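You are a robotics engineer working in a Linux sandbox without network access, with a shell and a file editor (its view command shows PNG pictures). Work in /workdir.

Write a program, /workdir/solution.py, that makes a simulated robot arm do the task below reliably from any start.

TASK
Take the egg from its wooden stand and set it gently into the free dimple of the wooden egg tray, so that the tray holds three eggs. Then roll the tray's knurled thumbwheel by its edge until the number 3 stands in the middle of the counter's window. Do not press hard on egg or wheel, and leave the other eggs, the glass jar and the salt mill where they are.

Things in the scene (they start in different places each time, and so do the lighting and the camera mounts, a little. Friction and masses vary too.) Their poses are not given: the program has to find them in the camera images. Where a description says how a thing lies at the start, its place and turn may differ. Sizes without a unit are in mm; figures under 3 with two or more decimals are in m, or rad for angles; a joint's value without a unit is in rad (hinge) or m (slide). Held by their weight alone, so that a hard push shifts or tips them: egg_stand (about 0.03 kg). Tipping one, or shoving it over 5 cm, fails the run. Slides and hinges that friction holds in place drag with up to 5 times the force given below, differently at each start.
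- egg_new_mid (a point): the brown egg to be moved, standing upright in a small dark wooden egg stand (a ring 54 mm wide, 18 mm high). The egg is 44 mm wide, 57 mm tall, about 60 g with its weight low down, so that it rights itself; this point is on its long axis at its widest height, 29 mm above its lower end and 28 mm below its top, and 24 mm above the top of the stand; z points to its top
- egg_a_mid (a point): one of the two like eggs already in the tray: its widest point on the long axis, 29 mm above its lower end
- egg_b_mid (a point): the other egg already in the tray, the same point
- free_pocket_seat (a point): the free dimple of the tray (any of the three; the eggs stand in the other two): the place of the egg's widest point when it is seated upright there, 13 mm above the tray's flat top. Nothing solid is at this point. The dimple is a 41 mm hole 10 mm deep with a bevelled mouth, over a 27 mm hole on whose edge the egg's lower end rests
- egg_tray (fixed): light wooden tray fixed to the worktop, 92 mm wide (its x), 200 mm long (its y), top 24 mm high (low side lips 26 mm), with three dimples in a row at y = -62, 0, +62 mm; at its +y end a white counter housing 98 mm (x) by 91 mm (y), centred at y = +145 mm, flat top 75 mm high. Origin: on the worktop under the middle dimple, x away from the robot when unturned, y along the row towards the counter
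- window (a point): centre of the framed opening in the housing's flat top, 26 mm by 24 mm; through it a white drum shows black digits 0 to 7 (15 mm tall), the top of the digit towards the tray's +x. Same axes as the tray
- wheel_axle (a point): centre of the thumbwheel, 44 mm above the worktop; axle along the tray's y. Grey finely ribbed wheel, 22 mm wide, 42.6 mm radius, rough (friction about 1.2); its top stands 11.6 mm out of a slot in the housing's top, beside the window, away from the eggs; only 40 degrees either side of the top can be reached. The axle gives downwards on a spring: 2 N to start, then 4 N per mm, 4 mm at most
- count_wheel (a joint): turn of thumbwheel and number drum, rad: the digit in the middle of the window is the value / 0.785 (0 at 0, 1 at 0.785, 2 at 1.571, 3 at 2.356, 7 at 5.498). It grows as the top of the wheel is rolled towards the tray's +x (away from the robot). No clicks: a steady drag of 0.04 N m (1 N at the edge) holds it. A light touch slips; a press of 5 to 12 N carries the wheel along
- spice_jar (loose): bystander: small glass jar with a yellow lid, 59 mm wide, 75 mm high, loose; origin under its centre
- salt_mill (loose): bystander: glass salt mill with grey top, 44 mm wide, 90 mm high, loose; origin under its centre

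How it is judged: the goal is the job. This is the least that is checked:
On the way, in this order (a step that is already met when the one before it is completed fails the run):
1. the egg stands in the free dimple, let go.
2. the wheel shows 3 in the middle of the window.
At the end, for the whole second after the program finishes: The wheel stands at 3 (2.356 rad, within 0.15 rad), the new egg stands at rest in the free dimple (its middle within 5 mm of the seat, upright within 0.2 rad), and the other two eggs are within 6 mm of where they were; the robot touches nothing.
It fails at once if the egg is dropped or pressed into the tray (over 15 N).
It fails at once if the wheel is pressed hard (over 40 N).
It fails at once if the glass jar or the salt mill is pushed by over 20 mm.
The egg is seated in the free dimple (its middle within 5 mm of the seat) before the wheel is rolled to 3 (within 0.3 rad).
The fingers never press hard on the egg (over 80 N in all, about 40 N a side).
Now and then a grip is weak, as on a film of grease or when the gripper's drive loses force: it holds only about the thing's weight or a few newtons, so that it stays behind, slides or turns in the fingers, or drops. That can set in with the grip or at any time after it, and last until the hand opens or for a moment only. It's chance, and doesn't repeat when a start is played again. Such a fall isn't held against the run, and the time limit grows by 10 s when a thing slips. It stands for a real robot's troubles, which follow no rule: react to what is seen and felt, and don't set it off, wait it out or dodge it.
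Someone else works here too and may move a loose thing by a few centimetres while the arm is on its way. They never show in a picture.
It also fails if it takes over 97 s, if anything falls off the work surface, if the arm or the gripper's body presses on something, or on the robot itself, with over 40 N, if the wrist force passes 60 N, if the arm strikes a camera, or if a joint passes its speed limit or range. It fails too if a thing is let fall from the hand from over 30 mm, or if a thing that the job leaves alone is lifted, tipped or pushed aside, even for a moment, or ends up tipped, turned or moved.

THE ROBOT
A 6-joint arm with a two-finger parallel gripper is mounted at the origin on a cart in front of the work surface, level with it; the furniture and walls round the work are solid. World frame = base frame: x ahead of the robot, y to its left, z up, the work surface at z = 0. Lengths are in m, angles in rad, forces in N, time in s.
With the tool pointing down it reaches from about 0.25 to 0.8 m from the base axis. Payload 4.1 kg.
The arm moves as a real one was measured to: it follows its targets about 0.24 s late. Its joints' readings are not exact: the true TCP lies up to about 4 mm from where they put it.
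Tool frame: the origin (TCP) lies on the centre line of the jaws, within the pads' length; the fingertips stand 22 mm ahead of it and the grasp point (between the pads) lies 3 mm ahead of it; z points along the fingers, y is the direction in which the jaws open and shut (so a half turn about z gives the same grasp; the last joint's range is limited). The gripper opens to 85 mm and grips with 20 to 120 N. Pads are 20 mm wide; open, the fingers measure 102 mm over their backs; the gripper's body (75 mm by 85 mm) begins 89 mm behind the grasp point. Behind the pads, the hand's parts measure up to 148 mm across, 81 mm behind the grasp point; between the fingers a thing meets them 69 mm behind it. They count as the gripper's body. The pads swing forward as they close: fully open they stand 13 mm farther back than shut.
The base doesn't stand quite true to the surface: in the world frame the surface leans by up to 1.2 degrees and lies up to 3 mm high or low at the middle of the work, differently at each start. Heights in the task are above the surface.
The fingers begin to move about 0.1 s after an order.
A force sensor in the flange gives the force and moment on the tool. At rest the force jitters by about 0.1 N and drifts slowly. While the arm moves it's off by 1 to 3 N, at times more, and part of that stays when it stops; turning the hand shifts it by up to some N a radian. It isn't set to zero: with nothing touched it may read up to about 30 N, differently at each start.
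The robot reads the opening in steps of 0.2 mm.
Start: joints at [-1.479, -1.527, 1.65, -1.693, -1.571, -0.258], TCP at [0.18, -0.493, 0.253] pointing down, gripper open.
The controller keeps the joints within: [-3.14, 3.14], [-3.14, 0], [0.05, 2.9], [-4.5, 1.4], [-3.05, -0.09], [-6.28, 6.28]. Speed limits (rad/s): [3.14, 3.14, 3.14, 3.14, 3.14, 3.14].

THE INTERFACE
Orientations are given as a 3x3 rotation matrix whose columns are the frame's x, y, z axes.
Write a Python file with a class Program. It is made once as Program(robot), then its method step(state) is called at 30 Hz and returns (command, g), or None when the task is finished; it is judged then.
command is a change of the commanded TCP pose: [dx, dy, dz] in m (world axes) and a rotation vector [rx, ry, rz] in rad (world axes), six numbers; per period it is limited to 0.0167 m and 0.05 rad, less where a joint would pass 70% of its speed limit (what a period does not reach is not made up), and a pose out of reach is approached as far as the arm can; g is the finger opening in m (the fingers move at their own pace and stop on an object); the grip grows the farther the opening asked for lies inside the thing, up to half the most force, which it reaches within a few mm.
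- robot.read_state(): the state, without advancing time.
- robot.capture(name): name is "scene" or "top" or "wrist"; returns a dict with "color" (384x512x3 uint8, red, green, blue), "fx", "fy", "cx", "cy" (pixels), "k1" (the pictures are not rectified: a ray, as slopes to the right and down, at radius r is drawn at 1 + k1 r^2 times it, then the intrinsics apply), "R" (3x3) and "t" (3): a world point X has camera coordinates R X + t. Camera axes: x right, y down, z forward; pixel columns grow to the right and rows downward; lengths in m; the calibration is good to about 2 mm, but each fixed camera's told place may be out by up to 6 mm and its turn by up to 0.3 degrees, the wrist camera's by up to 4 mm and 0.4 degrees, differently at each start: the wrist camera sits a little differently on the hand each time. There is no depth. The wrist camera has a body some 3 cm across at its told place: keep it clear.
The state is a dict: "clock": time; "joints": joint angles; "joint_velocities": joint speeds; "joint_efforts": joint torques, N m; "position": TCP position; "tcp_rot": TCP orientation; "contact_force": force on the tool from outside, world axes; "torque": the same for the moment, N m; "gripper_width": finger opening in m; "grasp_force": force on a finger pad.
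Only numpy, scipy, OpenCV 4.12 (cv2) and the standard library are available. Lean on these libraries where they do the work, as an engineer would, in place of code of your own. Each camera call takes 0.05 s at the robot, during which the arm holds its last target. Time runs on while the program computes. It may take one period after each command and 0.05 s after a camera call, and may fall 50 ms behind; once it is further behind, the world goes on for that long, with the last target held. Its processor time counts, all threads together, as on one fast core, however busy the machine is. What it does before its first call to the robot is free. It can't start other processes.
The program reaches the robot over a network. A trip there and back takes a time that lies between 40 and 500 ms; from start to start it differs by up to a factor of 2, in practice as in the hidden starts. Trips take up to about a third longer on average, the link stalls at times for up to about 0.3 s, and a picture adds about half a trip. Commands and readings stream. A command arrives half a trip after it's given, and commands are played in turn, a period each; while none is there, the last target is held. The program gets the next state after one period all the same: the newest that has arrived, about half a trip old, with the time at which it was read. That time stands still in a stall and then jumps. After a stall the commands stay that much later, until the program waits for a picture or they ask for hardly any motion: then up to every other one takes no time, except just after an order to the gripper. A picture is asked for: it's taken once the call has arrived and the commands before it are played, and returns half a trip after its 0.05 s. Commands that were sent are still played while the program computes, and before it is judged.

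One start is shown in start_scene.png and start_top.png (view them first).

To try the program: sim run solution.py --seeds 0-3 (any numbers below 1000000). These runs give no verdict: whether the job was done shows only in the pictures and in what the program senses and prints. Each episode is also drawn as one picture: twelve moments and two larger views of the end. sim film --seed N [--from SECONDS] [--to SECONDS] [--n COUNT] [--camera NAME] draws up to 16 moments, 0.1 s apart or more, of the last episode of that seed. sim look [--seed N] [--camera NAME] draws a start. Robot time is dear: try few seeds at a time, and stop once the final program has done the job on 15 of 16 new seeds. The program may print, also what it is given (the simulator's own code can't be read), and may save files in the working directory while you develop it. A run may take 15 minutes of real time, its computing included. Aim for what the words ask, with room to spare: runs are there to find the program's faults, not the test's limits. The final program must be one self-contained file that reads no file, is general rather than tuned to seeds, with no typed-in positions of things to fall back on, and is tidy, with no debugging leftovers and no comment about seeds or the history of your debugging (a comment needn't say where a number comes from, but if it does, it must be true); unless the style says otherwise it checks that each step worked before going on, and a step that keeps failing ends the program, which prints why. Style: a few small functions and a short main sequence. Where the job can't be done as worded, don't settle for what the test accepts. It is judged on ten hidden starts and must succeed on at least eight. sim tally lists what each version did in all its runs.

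```bash
cd /workdir; ls -la; sim --help; nproc; python3 -c "import cv2,scipy,numpy;print(cv2.__version__,scipy.__version__,numpy.__version__)"
```

View /workdir/start_scene.png

View /workdir/start_top.png

```text
total 620
drwxr-xr-x  3 agent agent   4096 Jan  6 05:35 .
drwxr-xr-x 23 root  root    4096 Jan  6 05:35 ..
drwxr-xr-x  2 agent agent   4096 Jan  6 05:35 pics
-rw-r--r--  1 agent agent 255684 Jan  1  1970 start_scene.png
-rw-r--r--  1 agent agent 363765 Jan  1  1970 start_top.png
usage: sim [-h] {run,look,film,tally} ...

positional arguments:
  {run,look,film,tally}

options:
  -h, --help            show this help message and exit
4
4.12.0 1.16.1 2.3.5
```

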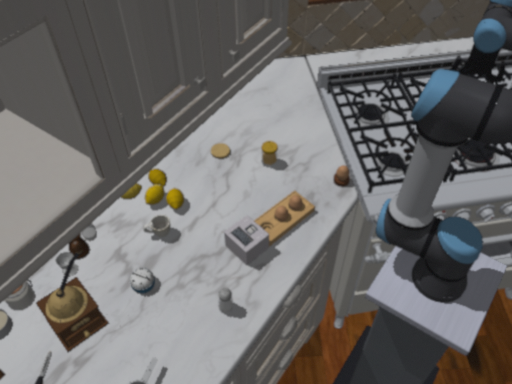

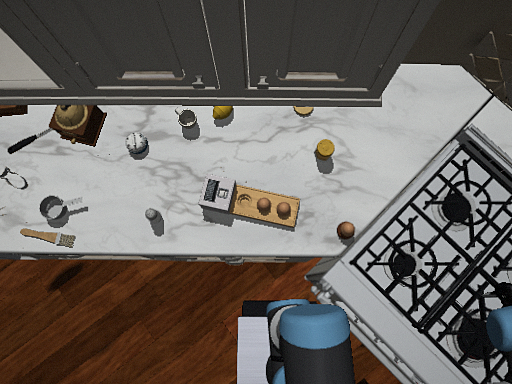

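```bash
cd /workdir; ls -la . pics; for c in run look film tally; do sim $c --help; done; sim tally
```

```text
.:
total 620
drwxr-xr-x  3 agent agent   4096 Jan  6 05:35 .
drwxr-xr-x 23 root  root    4096 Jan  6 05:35 ..
drwxr-xr-x  2 agent agent   4096 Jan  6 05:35 pics
-rw-r--r--  1 agent agent 255684 Jan  1  1970 start_scene.png
-rw-r--r--  1 agent agent 363765 Jan  1  1970 start_top.png

pics:
total 8
drwxr-xr-x 2 agent agent 4096 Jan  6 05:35 .
drwxr-xr-x 3 agent agent 4096 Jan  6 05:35 ..
usage: sim run [-h] [--seeds SEEDS] [--film] program

positional arguments:
  program

options:
  -h, --help     show this help message and exit
  --seeds SEEDS
  --film
usage: sim look [-h] [--seed SEED] [--camera CAMERA]

options:
  -h, --help       show this help message and exit
  --seed SEED
  --camera CAMERA
usage: sim film [-h] [--seed SEED] [--from START] [--to STOP] [--n N]
                [--camera CAMERA]

options:
  -h, --help       show this help message and exit
  --seed SEED
  --from START
  --to STOP
  --n N
  --camera CAMERA
usage: sim tally [-h] [program]

positional arguments:
  program

options:
  -h, --help  show this help message and exit
no runs yet
```

```bash
cd /workdir; for s in 1 2 3 4 5 6; do sim look --seed $s --camera top; done; sim look --seed 1 --camera wrist; sim look --seed 1; ls pics
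```

```text
picture: /workdir/pics/look_1.png
picture: /workdir/pics/look_2.png
picture: /workdir/pics/look_3.png
picture: /workdir/pics/look_4.png
picture: /workdir/pics/look_5.png
picture: /workdir/pics/look_6.png
picture: /workdir/pics/look_7.png
picture: /workdir/pics/look_8.png
look_1.png
look_2.png
look_3.png
look_4.png
look_5.png
look_6.png
look_7.png
look_8.png
```

```bash
cd /workdir; python3 -c "
import cv2,numpy as np
I=[cv2.imread(f'pics/look_{i}.png') for i in range(1,9)]
print([i.shape for i in I])
I=[cv2.resize(i,(640,480)) for i in I]
cv2.imwrite('m.png',np.vstack([np.hstack(I[0:3]),np.hstack(I[3:6]),np.hstack(I[6:8]+[I[0]*0])]))"
```

View /workdir/m.png

```text
[(384, 512, 3), (384, 512, 3), (384, 512, 3), (384, 512, 3), (384, 512, 3), (384, 512, 3), (384, 512, 3), (384, 512, 3)]
```

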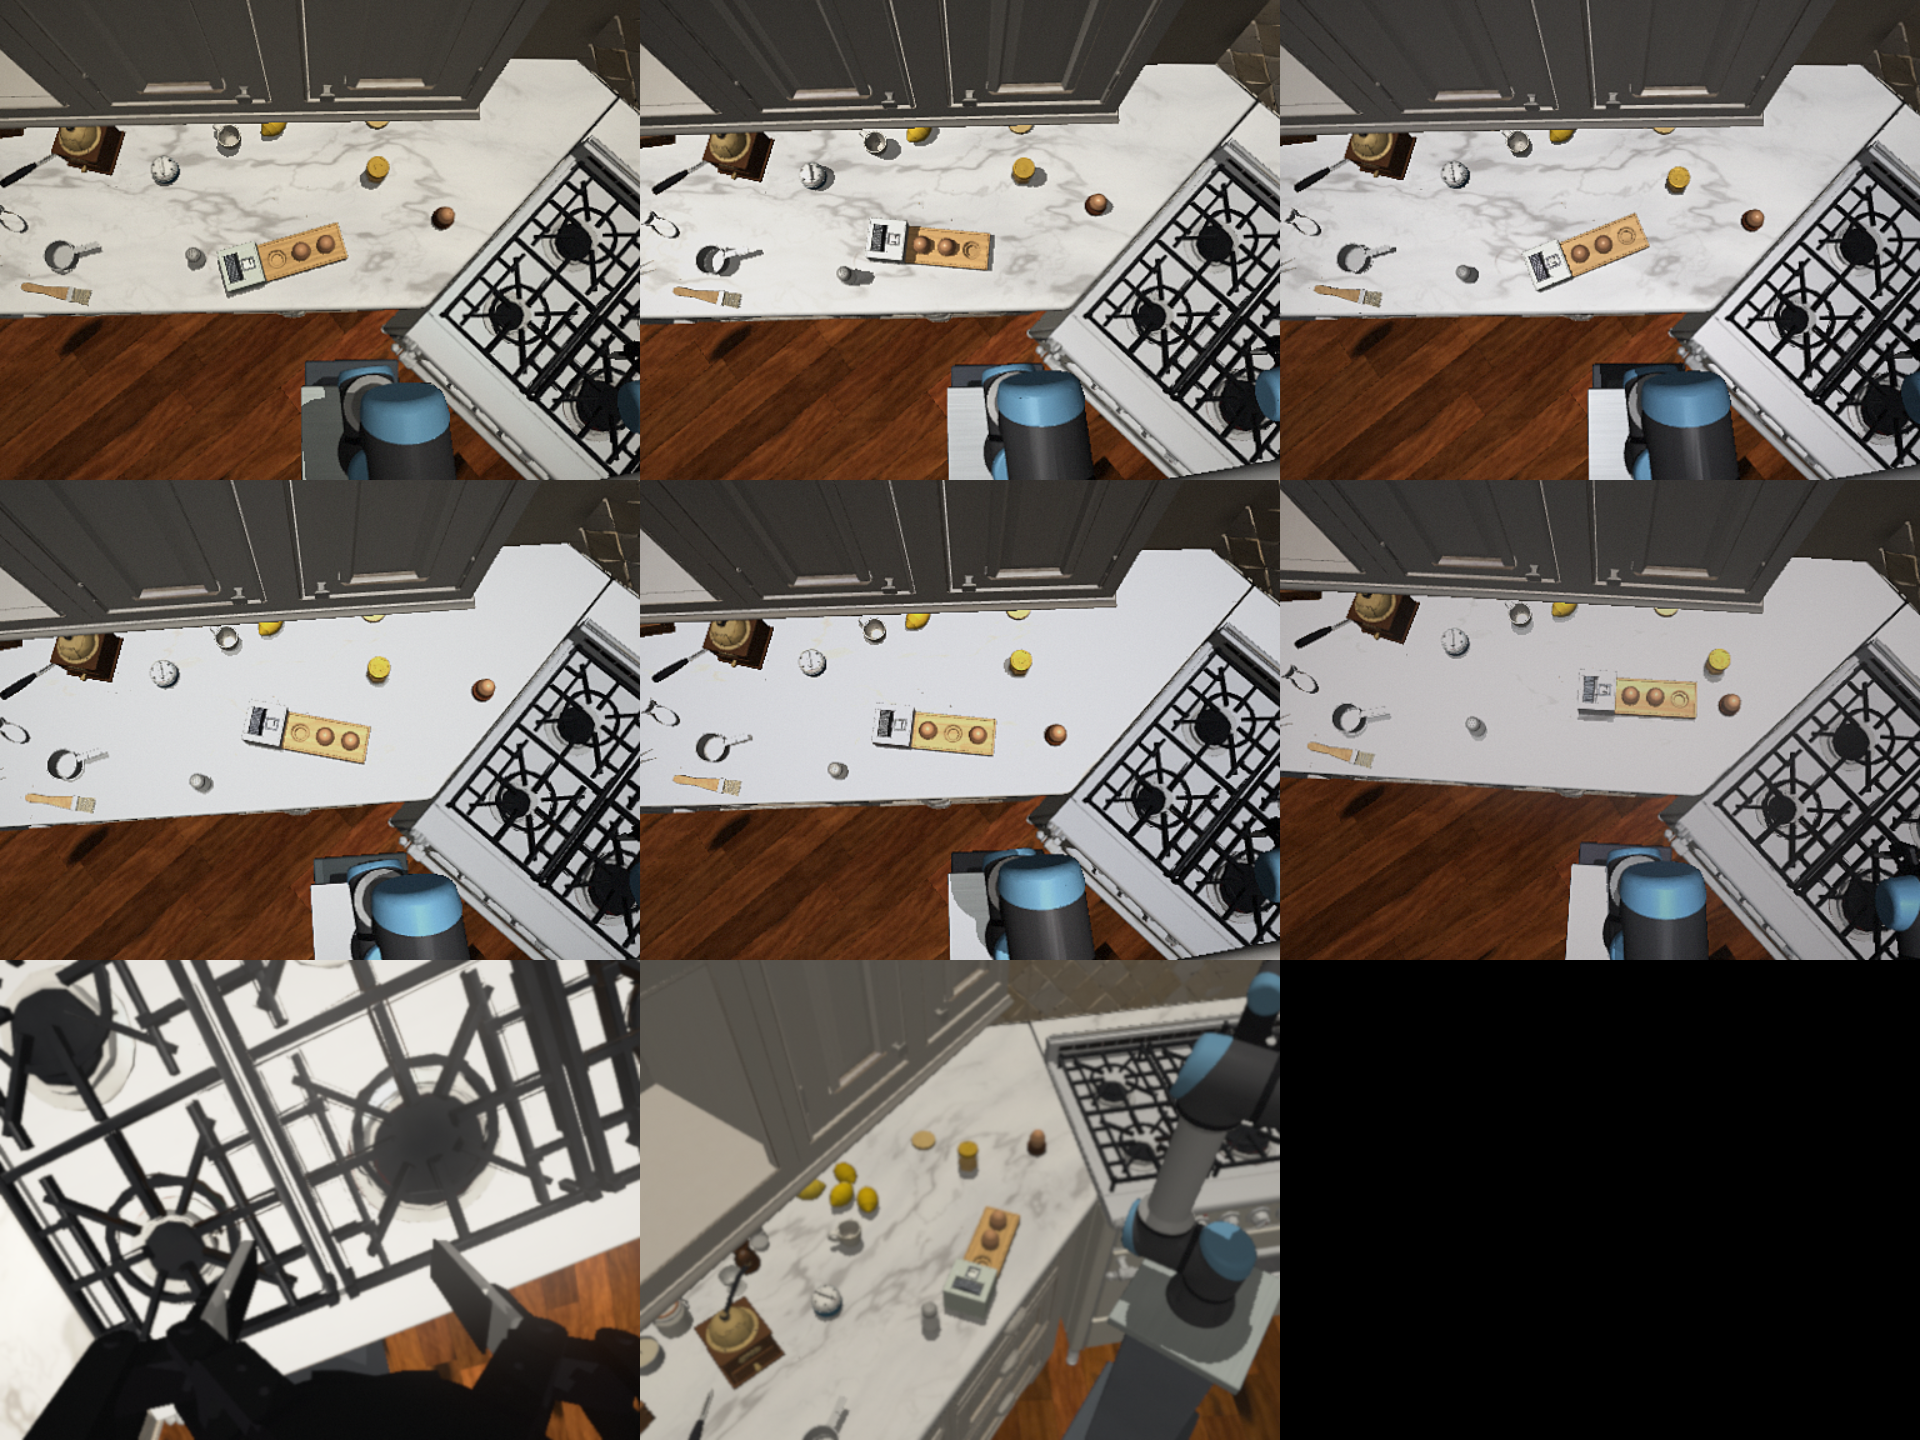

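```bash
cd /workdir; mkdir -p d; cat > probe0.py <<'E'
import numpy as np, pickle, time
np.set_printoptions(precision=4,suppress=True)
class Program:
    def __init__(s,robot): s.r=robot
    def step(s,st):
        c={n:s.r.capture(n) for n in('top','scene','wrist')}
        print(st)
        for n,v in c.items():
            R=np.array(v['R']);t=np.array(v['t'])
            print(n,{k:v[k] for k in v if k not in('color','R','t')},-R.T@t,R)
        T=np.array(st['tcp_rot']);print('cam in tool',T.T@(-R.T@t-st['position']),T.T@R.T)
        pickle.dump((st,c),open('d/p0_%d.pkl'%(time.time()*1000),'wb'))
        return None
E
sim run probe0.py --seeds 1-2; ls d pics
```

```text
seed 1: ran (2.09 s)
  peaks (forces smoothed over 0.04 s; joint_speed as a share of its limit): {'wrist_N': 0.03, 'joint_speed': 0.0}
  printed:
    {'clock': 0.0, 'joints': array([-1.4791, -1.5271,  1.6496, -1.6932, -1.5708, -0.2581]), 'joint_velocities': array([-0.0001,  0.0006, -0.0015, -0.0001,  0.0025,  0.0013]), 'joint_efforts': array([  0.4293, -25.0489, -22.9334,  -2.5092,   0.0301,   0.0083]), 'position': array([ 0.1799, -0.4932,  0.2532]), 'tcp_rot': array([[ 0.3427, -0.9394, -0.    ],
           [-0.9394, -0.3427,  0.0001],
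           [-0.0001, -0.    , -1.    ]]), 'contact_force': array([ 1.0383, -6.9101, -3.0968]), 'torque': array([0.0255, 0.0053, 0.0129]), 'grasp_force': 0.0, 'gripper_width': 0.085491}
    top {'fx': 443.1312252392241, 'fy': 443.1312252392241, 'cx': 262.2888118919576, 'cy': 181.29680833076716, 'k1': -0.05178065578914206} [0.2965 0.105  1.3589] [[-0.0189 -0.9998  0.0047]
     [-0.9854  0.0179 -0.1696]
     [ 0.1695 -0.0078 -0.9855]]
    scene {'fx': 508.34335406706634, 'fy': 508.34335406706634, 'cx': 263.8902960823514, 'cy': 194.0376530340794, 'k1': 0.02848678920679605} [0.022  0.9182 1.2685] [[-0.8222 -0.5691  0.0104]
     [-0.4487  0.6367 -0.6271]
     [ 0.3503 -0.5203 -0.7789]]
    wrist {'fx': 304.75450267757077, 'fy': 304.75450267757077, 'cx': 251.87227962798818, 'cy': 190.54506297034035, 'k1': -0.030274782587763293} [ 0.2198 -0.5545  0.4201] [[-0.9391 -0.3436 -0.001 ]
     [-0.3336  0.9112  0.2415]
     [-0.0821  0.2272 -0.9704]]
    cam in tool [ 0.0713 -0.0165 -0.1669] [[ 0.0009 -0.9704 -0.2414]
     [ 1.      0.0011 -0.0007]
     [ 0.001  -0.2414  0.9704]]
seed 2: ran (2.12 s)
  peaks (forces smoothed over 0.04 s; joint_speed as a share of its limit): {'wrist_N': 0.03, 'joint_speed': 0.0}
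  printed:
    {'clock': 0.0, 'joints': array([-1.4791, -1.5271,  1.6496, -1.6932, -1.5708, -0.2581]), 'joint_velocities': array([-0.0007, -0.0009,  0.0009,  0.0012,  0.0001, -0.0014]), 'joint_efforts': array([ -0.3218, -24.5246, -22.996 ,  -2.5332,  -0.015 ,  -0.0065]), 'position': array([ 0.1799, -0.4932,  0.2532]), 'tcp_rot': array([[ 0.3427, -0.9394, -0.    ],
           [-0.9394, -0.3427,  0.0001],
           [-0.0001, -0.    , -1.    ]]), 'contact_force': array([ -0.284 ,  -2.571 , -10.3195]), 'torque': array([ 0.0628, -0.153 ,  0.0379]), 'grasp_force': 0.0, 'gripper_width': 0.085491}
    top {'fx': 443.1312252392241, 'fy': 443.1312252392241, 'cx': 262.2888118919576, 'cy': 181.29680833076716, 'k1': -0.05178065578914206} [0.2555 0.0768 1.382 ] [[-0.0244 -0.9995 -0.0218]
     [-0.9778  0.0284 -0.2077]
     [ 0.2082  0.0162 -0.978 ]]
    scene {'fx': 508.34335406706634, 'fy': 508.34335406706634, 'cx': 263.8902960823514, 'cy': 194.0376530340794, 'k1': 0.02848678920679605} [-0.0243  0.8805  1.2752] [[-0.8267 -0.5625 -0.0101]
     [-0.434   0.6491 -0.6247]
     [ 0.358  -0.5121 -0.7808]]
    wrist {'fx': 304.75450267757077, 'fy': 304.75450267757077, 'cx': 251.87227962798818, 'cy': 190.54506297034035, 'k1': -0.030274782587763293} [ 0.2198 -0.5545  0.4201] [[-0.9391 -0.3436 -0.001 ]
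     [-0.3336  0.9112  0.2415]
     [-0.0821  0.2272 -0.9704]]
    cam in tool [ 0.0713 -0.0165 -0.1669] [[ 0.0009 -0.9704 -0.2414]
     [ 1.      0.0011 -0.0007]
     [ 0.001  -0.2414  0.9704]]
2 run
d:
p0_1799215367099.pkl
p0_1799215367820.pkl

pics:
look_1.png
look_2.png
look_3.png
look_4.png
look_5.png
look_6.png
look_7.png
look_8.png
```

```bash
cd /workdir; for s in $(seq 7 30); do sim look --seed $s --camera top; done >/dev/null; python3 -c "
import cv2,numpy as np
I=[cv2.imread(f'pics/look_{i}.png')[90:280,110:420] for i in range(9,33)]
I=[cv2.resize(i,None,fx=1.6,fy=1.6,interpolation=cv2.INTER_CUBIC) for i in I]
cv2.imwrite('m.png',np.vstack([np.hstack(I[k:k+4]) for k in range(0,24,4)]))"
```

View /workdir/m.png

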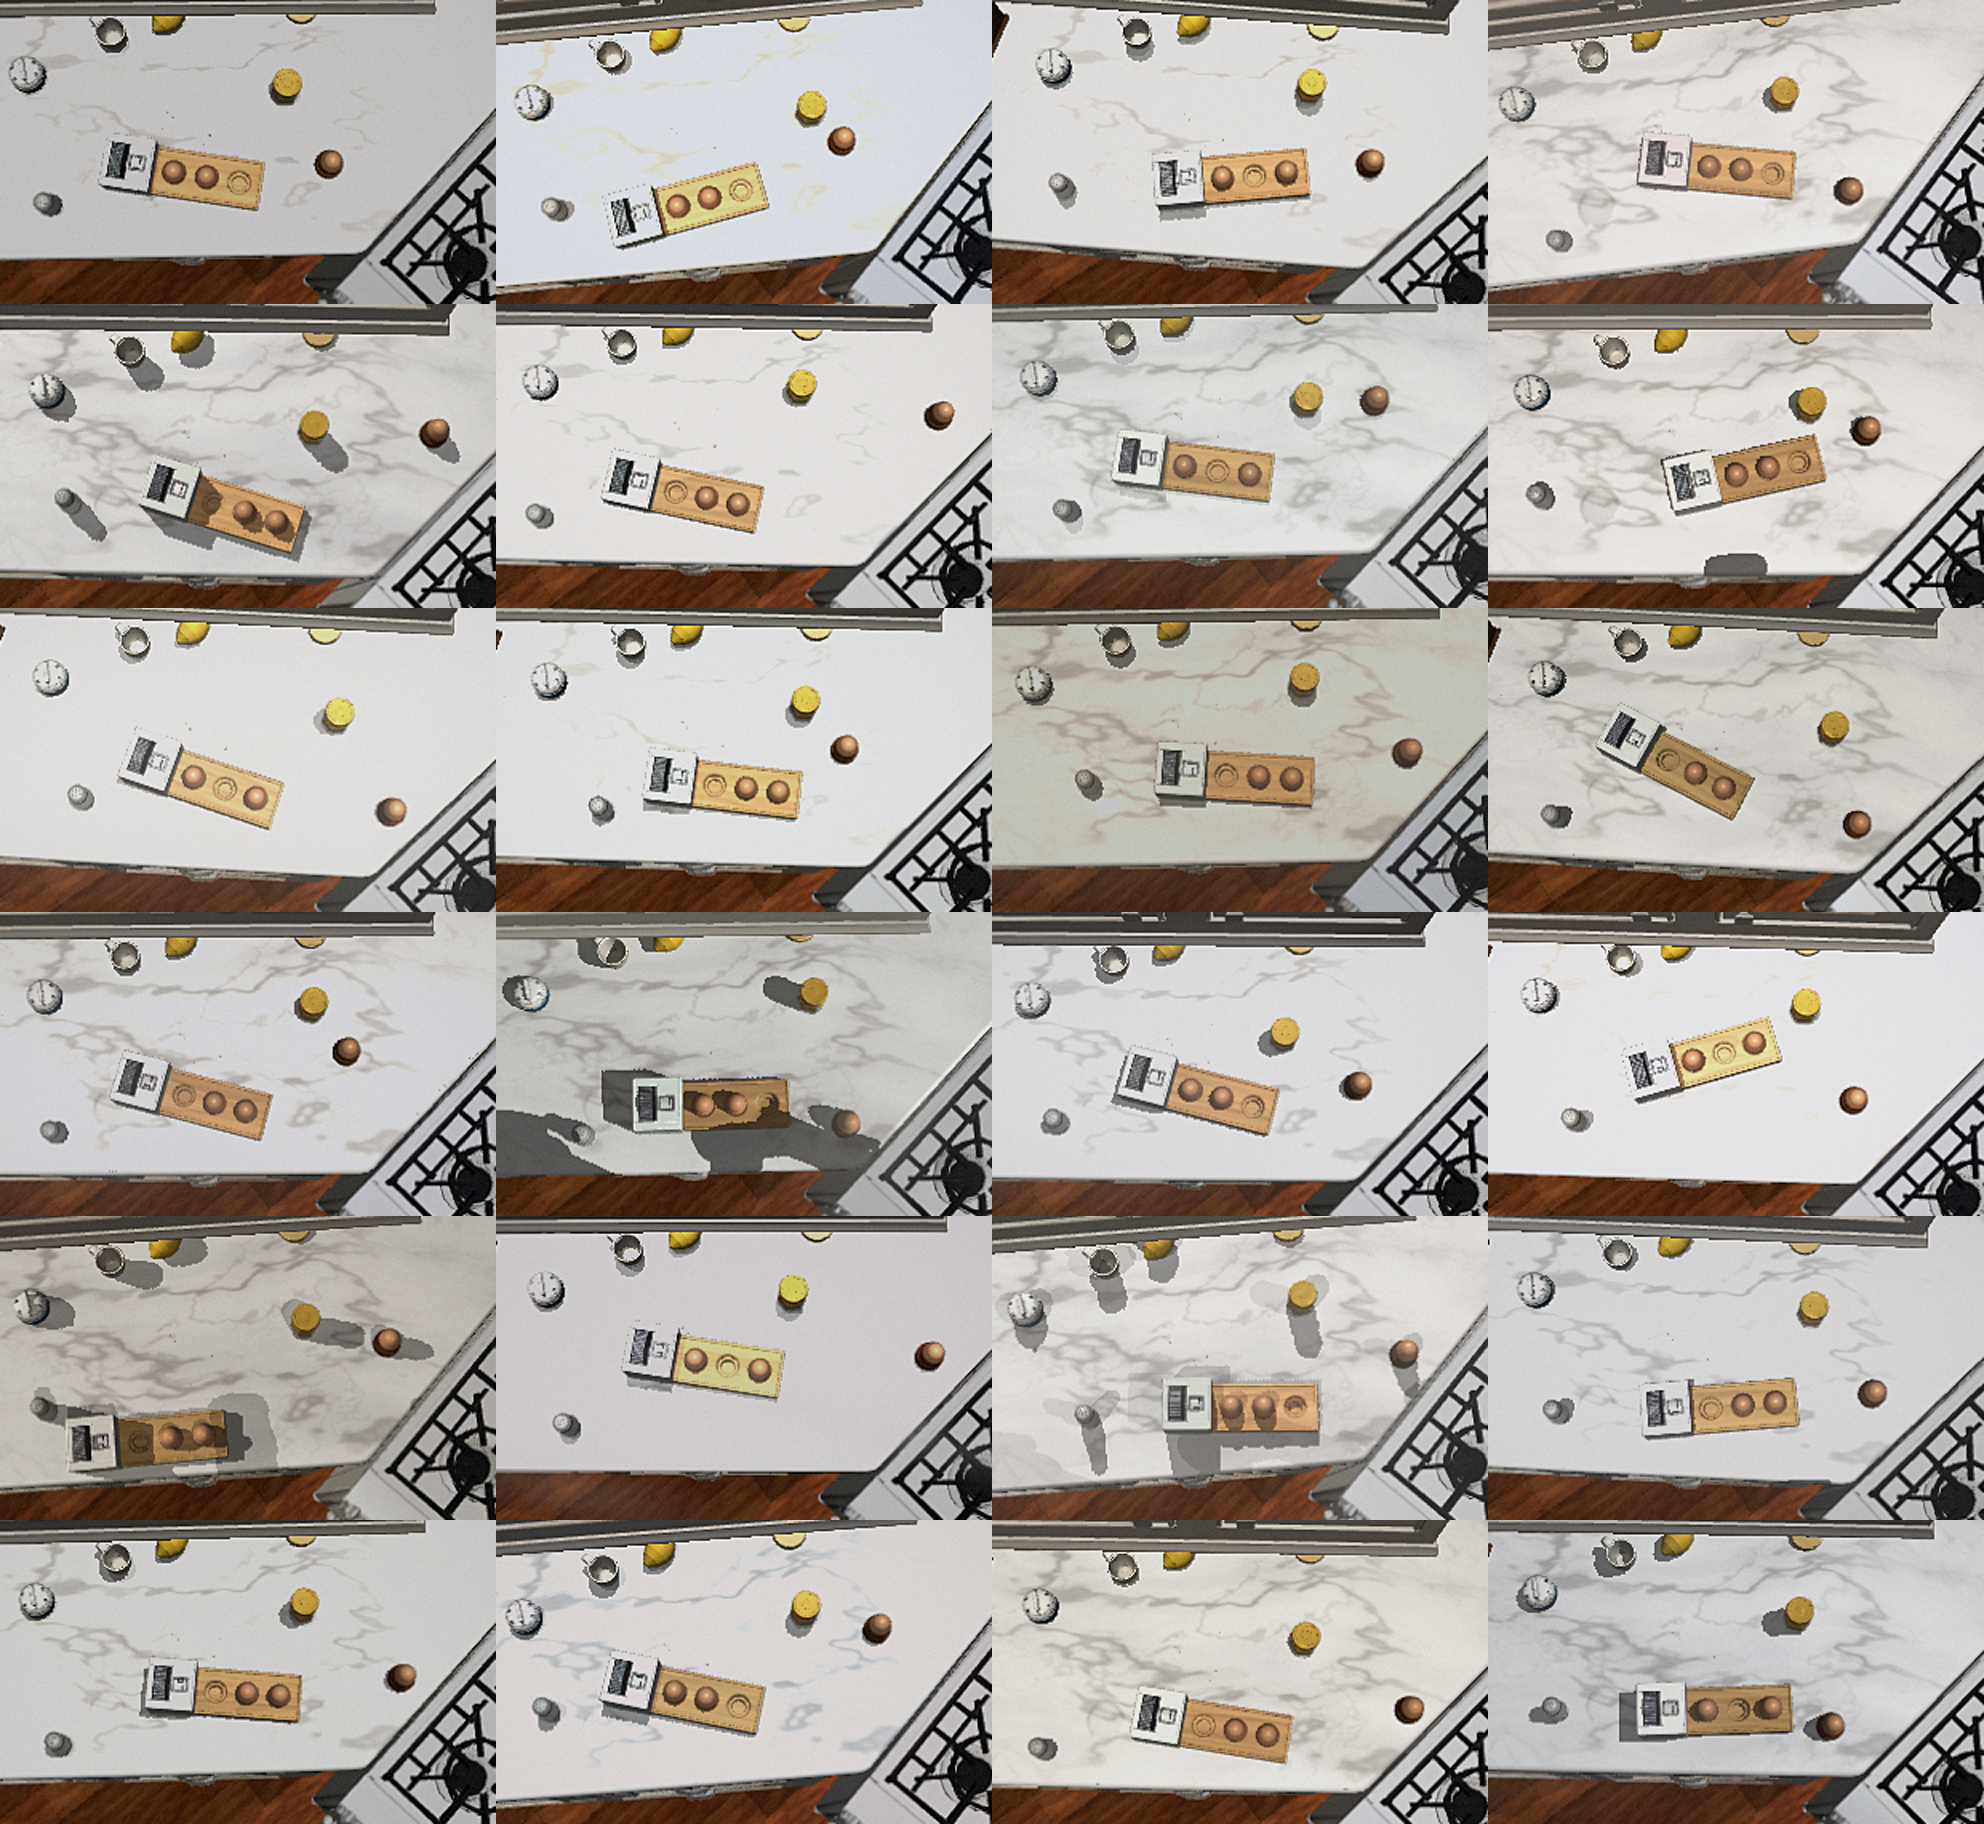

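```bash
cd /workdir; cat > geo.py <<'E'
import numpy as np, cv2
def project(cam, pts):
    c = np.asarray(pts) @ np.asarray(cam["R"]).T + cam["t"]
    s = c[..., :2] / c[..., 2:]
    s = s * (1 + cam["k1"] * (s ** 2).sum(-1, keepdims=True))
    return s * (cam["fx"], cam["fy"]) + (cam["cx"], cam["cy"])
def rays(cam, px):
    d = (np.asarray(px, float) - (cam["cx"], cam["cy"])) / (cam["fx"], cam["fy"])
    s = d
    for _ in range(4):
        s = d / (1 + cam["k1"] * (s ** 2).sum(-1, keepdims=True))
    R=np.asarray(cam['R'])
    return -R.T@cam['t'], np.concatenate([s, np.ones_like(s[..., :1])], -1) @ R
def onplane(cam,px,z):
    o,d=rays(cam,px); return o+d*((z-o[2])/d[...,2:])
E
python3 -c "
import pickle,glob,cv2,numpy as np
from geo import *
st,c=pickle.load(open(sorted(glob.glob('d/p0*'))[0],'rb'))
S=cv2.resize(c['scene']['color'][...,::-1],None,fx=2,fy=2);T=cv2.resize(c['top']['color'][...,::-1],None,fx=2,fy=2)
for z,col in((.35,(0,0,255)),(.4,(0,255,0)),(.45,(255,0,0)),(.5,(0,255,255)),(.55,(255,0,255))):
  P=onplane(c['top'],[[150,97],[383,95]],z);print(P)
  q=(project(c['scene'],P)*2).astype(int);cv2.line(S,tuple(q[0]),tuple(q[1]),col)
cv2.imwrite('m.png',np.hstack([S,T]))
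print(onplane(c['top'],[[355,173],[302,133],[243,202],[200,250]],.03))
"
```

View /workdir/m.png

```text
[[ 0.68001785  0.36243409  0.35      ]
 [ 0.67558926 -0.19760575  0.35      ]]
[[ 0.66101182  0.34967752  0.4       ]
 [ 0.65680271 -0.18260717  0.4       ]]
[[ 0.64200578  0.33692096  0.45      ]
 [ 0.63801615 -0.16760858  0.45      ]]
[[ 0.62299974  0.32416439  0.5       ]
 [ 0.61922959 -0.15261     0.5       ]]
[[ 0.60399371  0.31140783  0.55      ]
 [ 0.60044303 -0.13761142  0.55      ]]
[[ 0.54568752 -0.18991241  0.03      ]
 [ 0.67499286 -0.03169547  0.03      ]
 [ 0.4627015   0.1539182   0.03      ]
 [ 0.32149048  0.28329557  0.03      ]]
```

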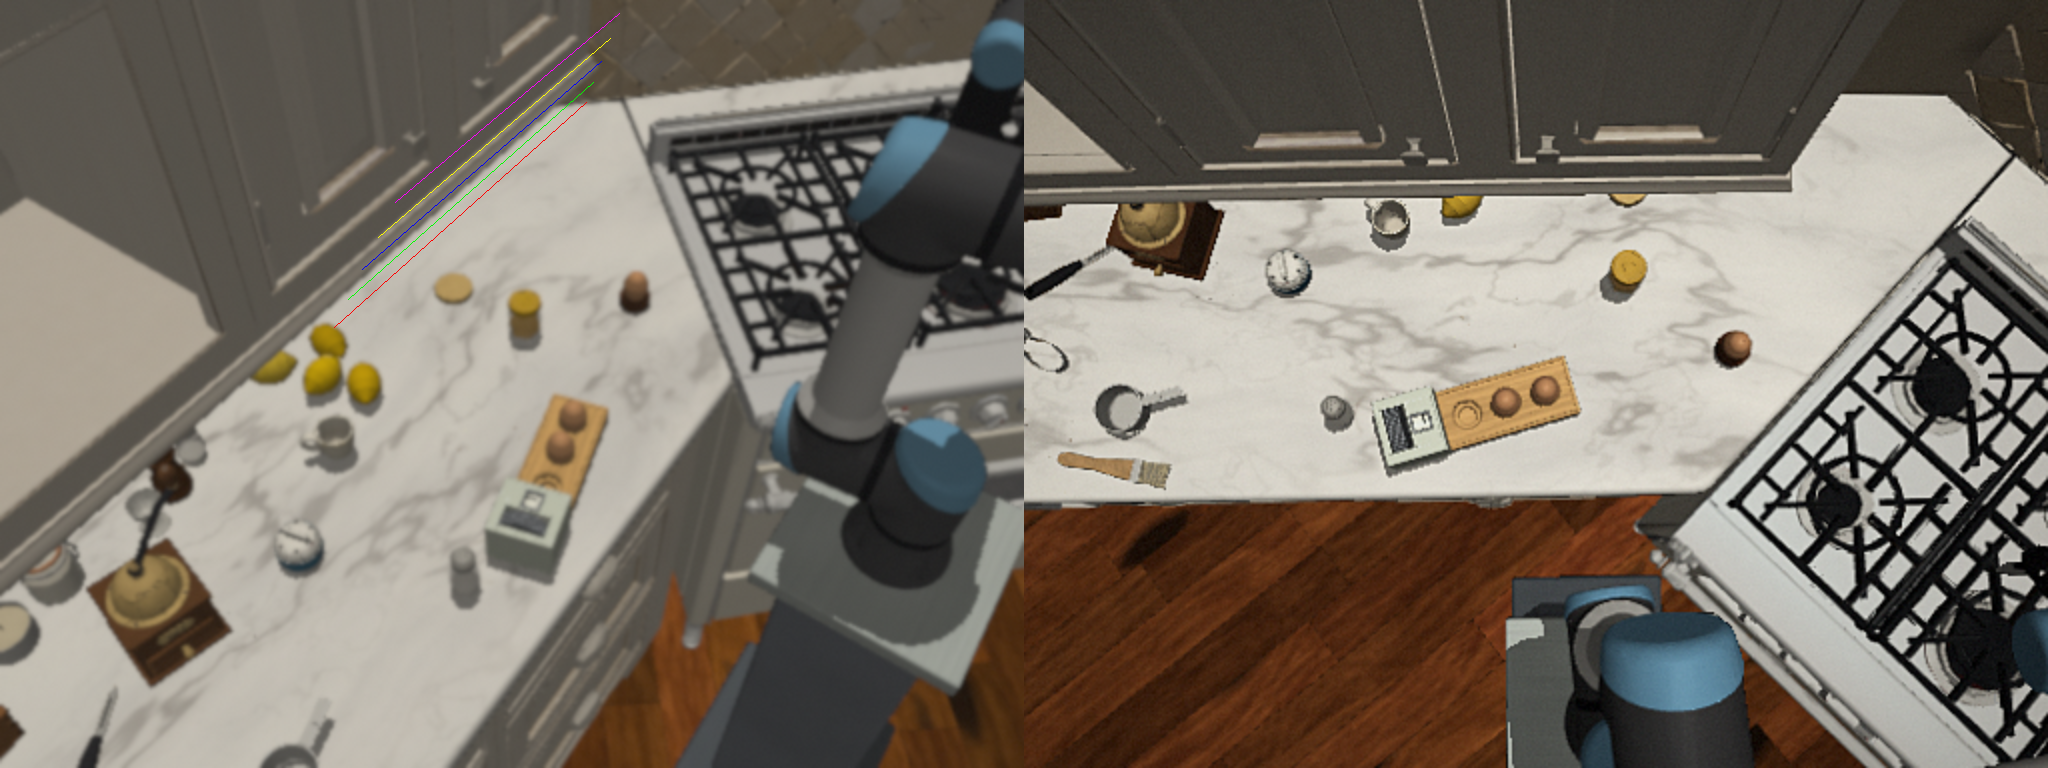

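```bash
cd /workdir; cat > coarse.py <<'E'
from scipy.spatial.transform import Rotation as Rot
def plan_view(cam, origin, axes, half, step):
    a=np.arange(half[0],-half[0]-1e-9,-step); b=np.arange(half[1],-half[1]-1e-9,-step)
    pts=origin+a[:,None,None]*axes[:,0]+b[None,:,None]*axes[:,1]
    px=project(cam,pts).astype(np.float32)
    return cv2.remap(cam['color'],px,None,cv2.INTER_LINEAR),pts
def coarse(cam):
    img,pts=plan_view(cam,np.array([.52,.05,.03]),np.eye(3),(.24,.42),.002)
    f=img.astype(np.float32); f/=np.median(f.reshape(-1,3),0)
    hsv=cv2.cvtColor(f,cv2.COLOR_RGB2HSV)
    m=((f[...,0]-f[...,2])/(f[...,0]+.05)>.25).astype(np.uint8)
    m=cv2.morphologyEx(m,cv2.MORPH_CLOSE,np.ones((3,3)))
    m=cv2.morphologyEx(m,cv2.MORPH_OPEN,np.ones((5,5)))
    n,lab=cv2.connectedComponents(m); tray=egg=None
    for i in range(1,n):
        p=pts[lab==i][:,:2].astype(np.float32); c,s,a=cv2.minAreaRect(p); h=np.median(hsv[lab==i][:,0])
        if .17<max(s)<.23 and .07<min(s)<.12: tray=(np.array(c),np.radians((a+45)%90-45))
        if .035<min(s) and max(s)<.075 and h<30: egg=np.array(c)
    return tray,egg
E
cat geo.py coarse.py > probe1.py; cat >> probe1.py <<'E'
import pickle,time
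def hand(yaw,lean=.26): return Rot.from_euler('ZYX',[yaw,-lean,np.pi]).as_matrix()
class Program:
    def __init__(s,robot):
        s.r=robot; s.gen=None; s.g=.085; s.log=[]; s.pics=[]
    def step(s,st):
        s.st=st
        if s.gen is None: s.p=np.array(st['position']); s.R=np.array(st['tcp_rot']); s.gen=s.main()
        c=next(s.gen,None); s.log.append((st,s.p.copy(),s.R.copy(),s.g))
        if c is None: pickle.dump((s.log,s.pics),open('d/p1_%d.pkl'%(time.time()*1000),'wb')); return None
        return c,s.g
    def move(s,p,R,v=.35):
        d=np.r_[p-s.p,Rot.from_matrix(R@s.R.T).as_rotvec()]
        n=int(30*max(np.linalg.norm(d[:3])/v*1.6,np.linalg.norm(d[3:])/1.3*1.6,.6))
        for f in np.diff((1-np.cos(np.linspace(0,np.pi,n+1)))/2):
            s.p=s.p+f*d[:3]; s.R=Rot.from_rotvec(f*d[3:]).as_matrix()@s.R; yield f*d
    def wait(s,t):
        for _ in range(int(t*30)): yield np.zeros(6)
    def shot(s,name):
        yield from s.wait(.6)
        s.pics.append((name,s.r.capture('wrist'),s.p.copy(),s.R.copy(),len(s.log)))
    def main(s):
        top=s.r.capture('top'); s.pics.append(('top',top,s.p,s.R,0))
        s.pics.append(('start',s.r.capture('wrist'),s.p,s.R,0))
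        (c,yaw),egg=coarse(top); print(c,yaw,egg)
        T=Rot.from_euler('z',yaw).as_matrix(); o=np.r_[c,0]
        yield from s.move(np.r_[egg[0]-.03,egg[1],.15],hand(0)); yield from s.shot('egg1')
        yield from s.move(np.r_[egg[0]-.015,egg[1],.1],hand(0)); yield from s.shot('egg2')
        yield from s.move(np.r_[egg[0]-.03,egg[1],.15],hand(0))
        yield from s.move(o+T@[-.05,.03,.16],hand(yaw)); yield from s.shot('tray0')
        yield from s.move(o+T@[0,-.03,.15],hand(yaw+np.pi/2)); yield from s.shot('tray90')
        s.g=0
        yield from s.move(o+T@[0,.165,.125],hand(yaw,0)); yield from s.shot('wheel0')
        yield from s.move(o+T@[-.04,.165,.125],hand(yaw,0)); yield from s.shot('wheel0b')
        yield from s.move(o+T@[0,.165,.125],hand(yaw-np.pi/2,0)); yield from s.shot('wheel-90')
E
sim run probe1.py --seeds 1-2
cat > show.py <<'E'
import pickle,glob,cv2,sys,numpy as np
def tile(I,n,f='m.png'):
    I=list(I)
    while len(I)%n: I.append(I[0]*0)
    cv2.imwrite(f,np.vstack([np.hstack(I[k:k+n]) for k in range(0,len(I),n)])[...,::-1])
E
python3 -c "
from show import *
tile([p[1]['color'] for f in sorted(glob.glob('d/p1*')) for p in pickle.load(open(f,'rb'))[1][1:]],4)"
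```

View /workdir/m.png

```text
seed 1: ran (19.33 s)
  peaks (forces smoothed over 0.04 s; joint_speed as a share of its limit): {'wrist_N': 0.69, 'joint_speed': 0.54}
  printed:
    [0.46586731 0.1589832 ] 0.2679103771049861 [ 0.54299998 -0.18799999]
seed 2: ran (19.71 s)
  peaks (forces smoothed over 0.04 s; joint_speed as a share of its limit): {'wrist_N': 0.64, 'joint_speed': 0.53}
  printed:
    [0.4921599  0.15174288] -0.11848989585202348 [ 0.59200001 -0.222     ]
seed 1 drawn, picture: /workdir/pics/film_4_1.png
seed 2 drawn, picture: /workdir/pics/film_4_2.png
2 run
```

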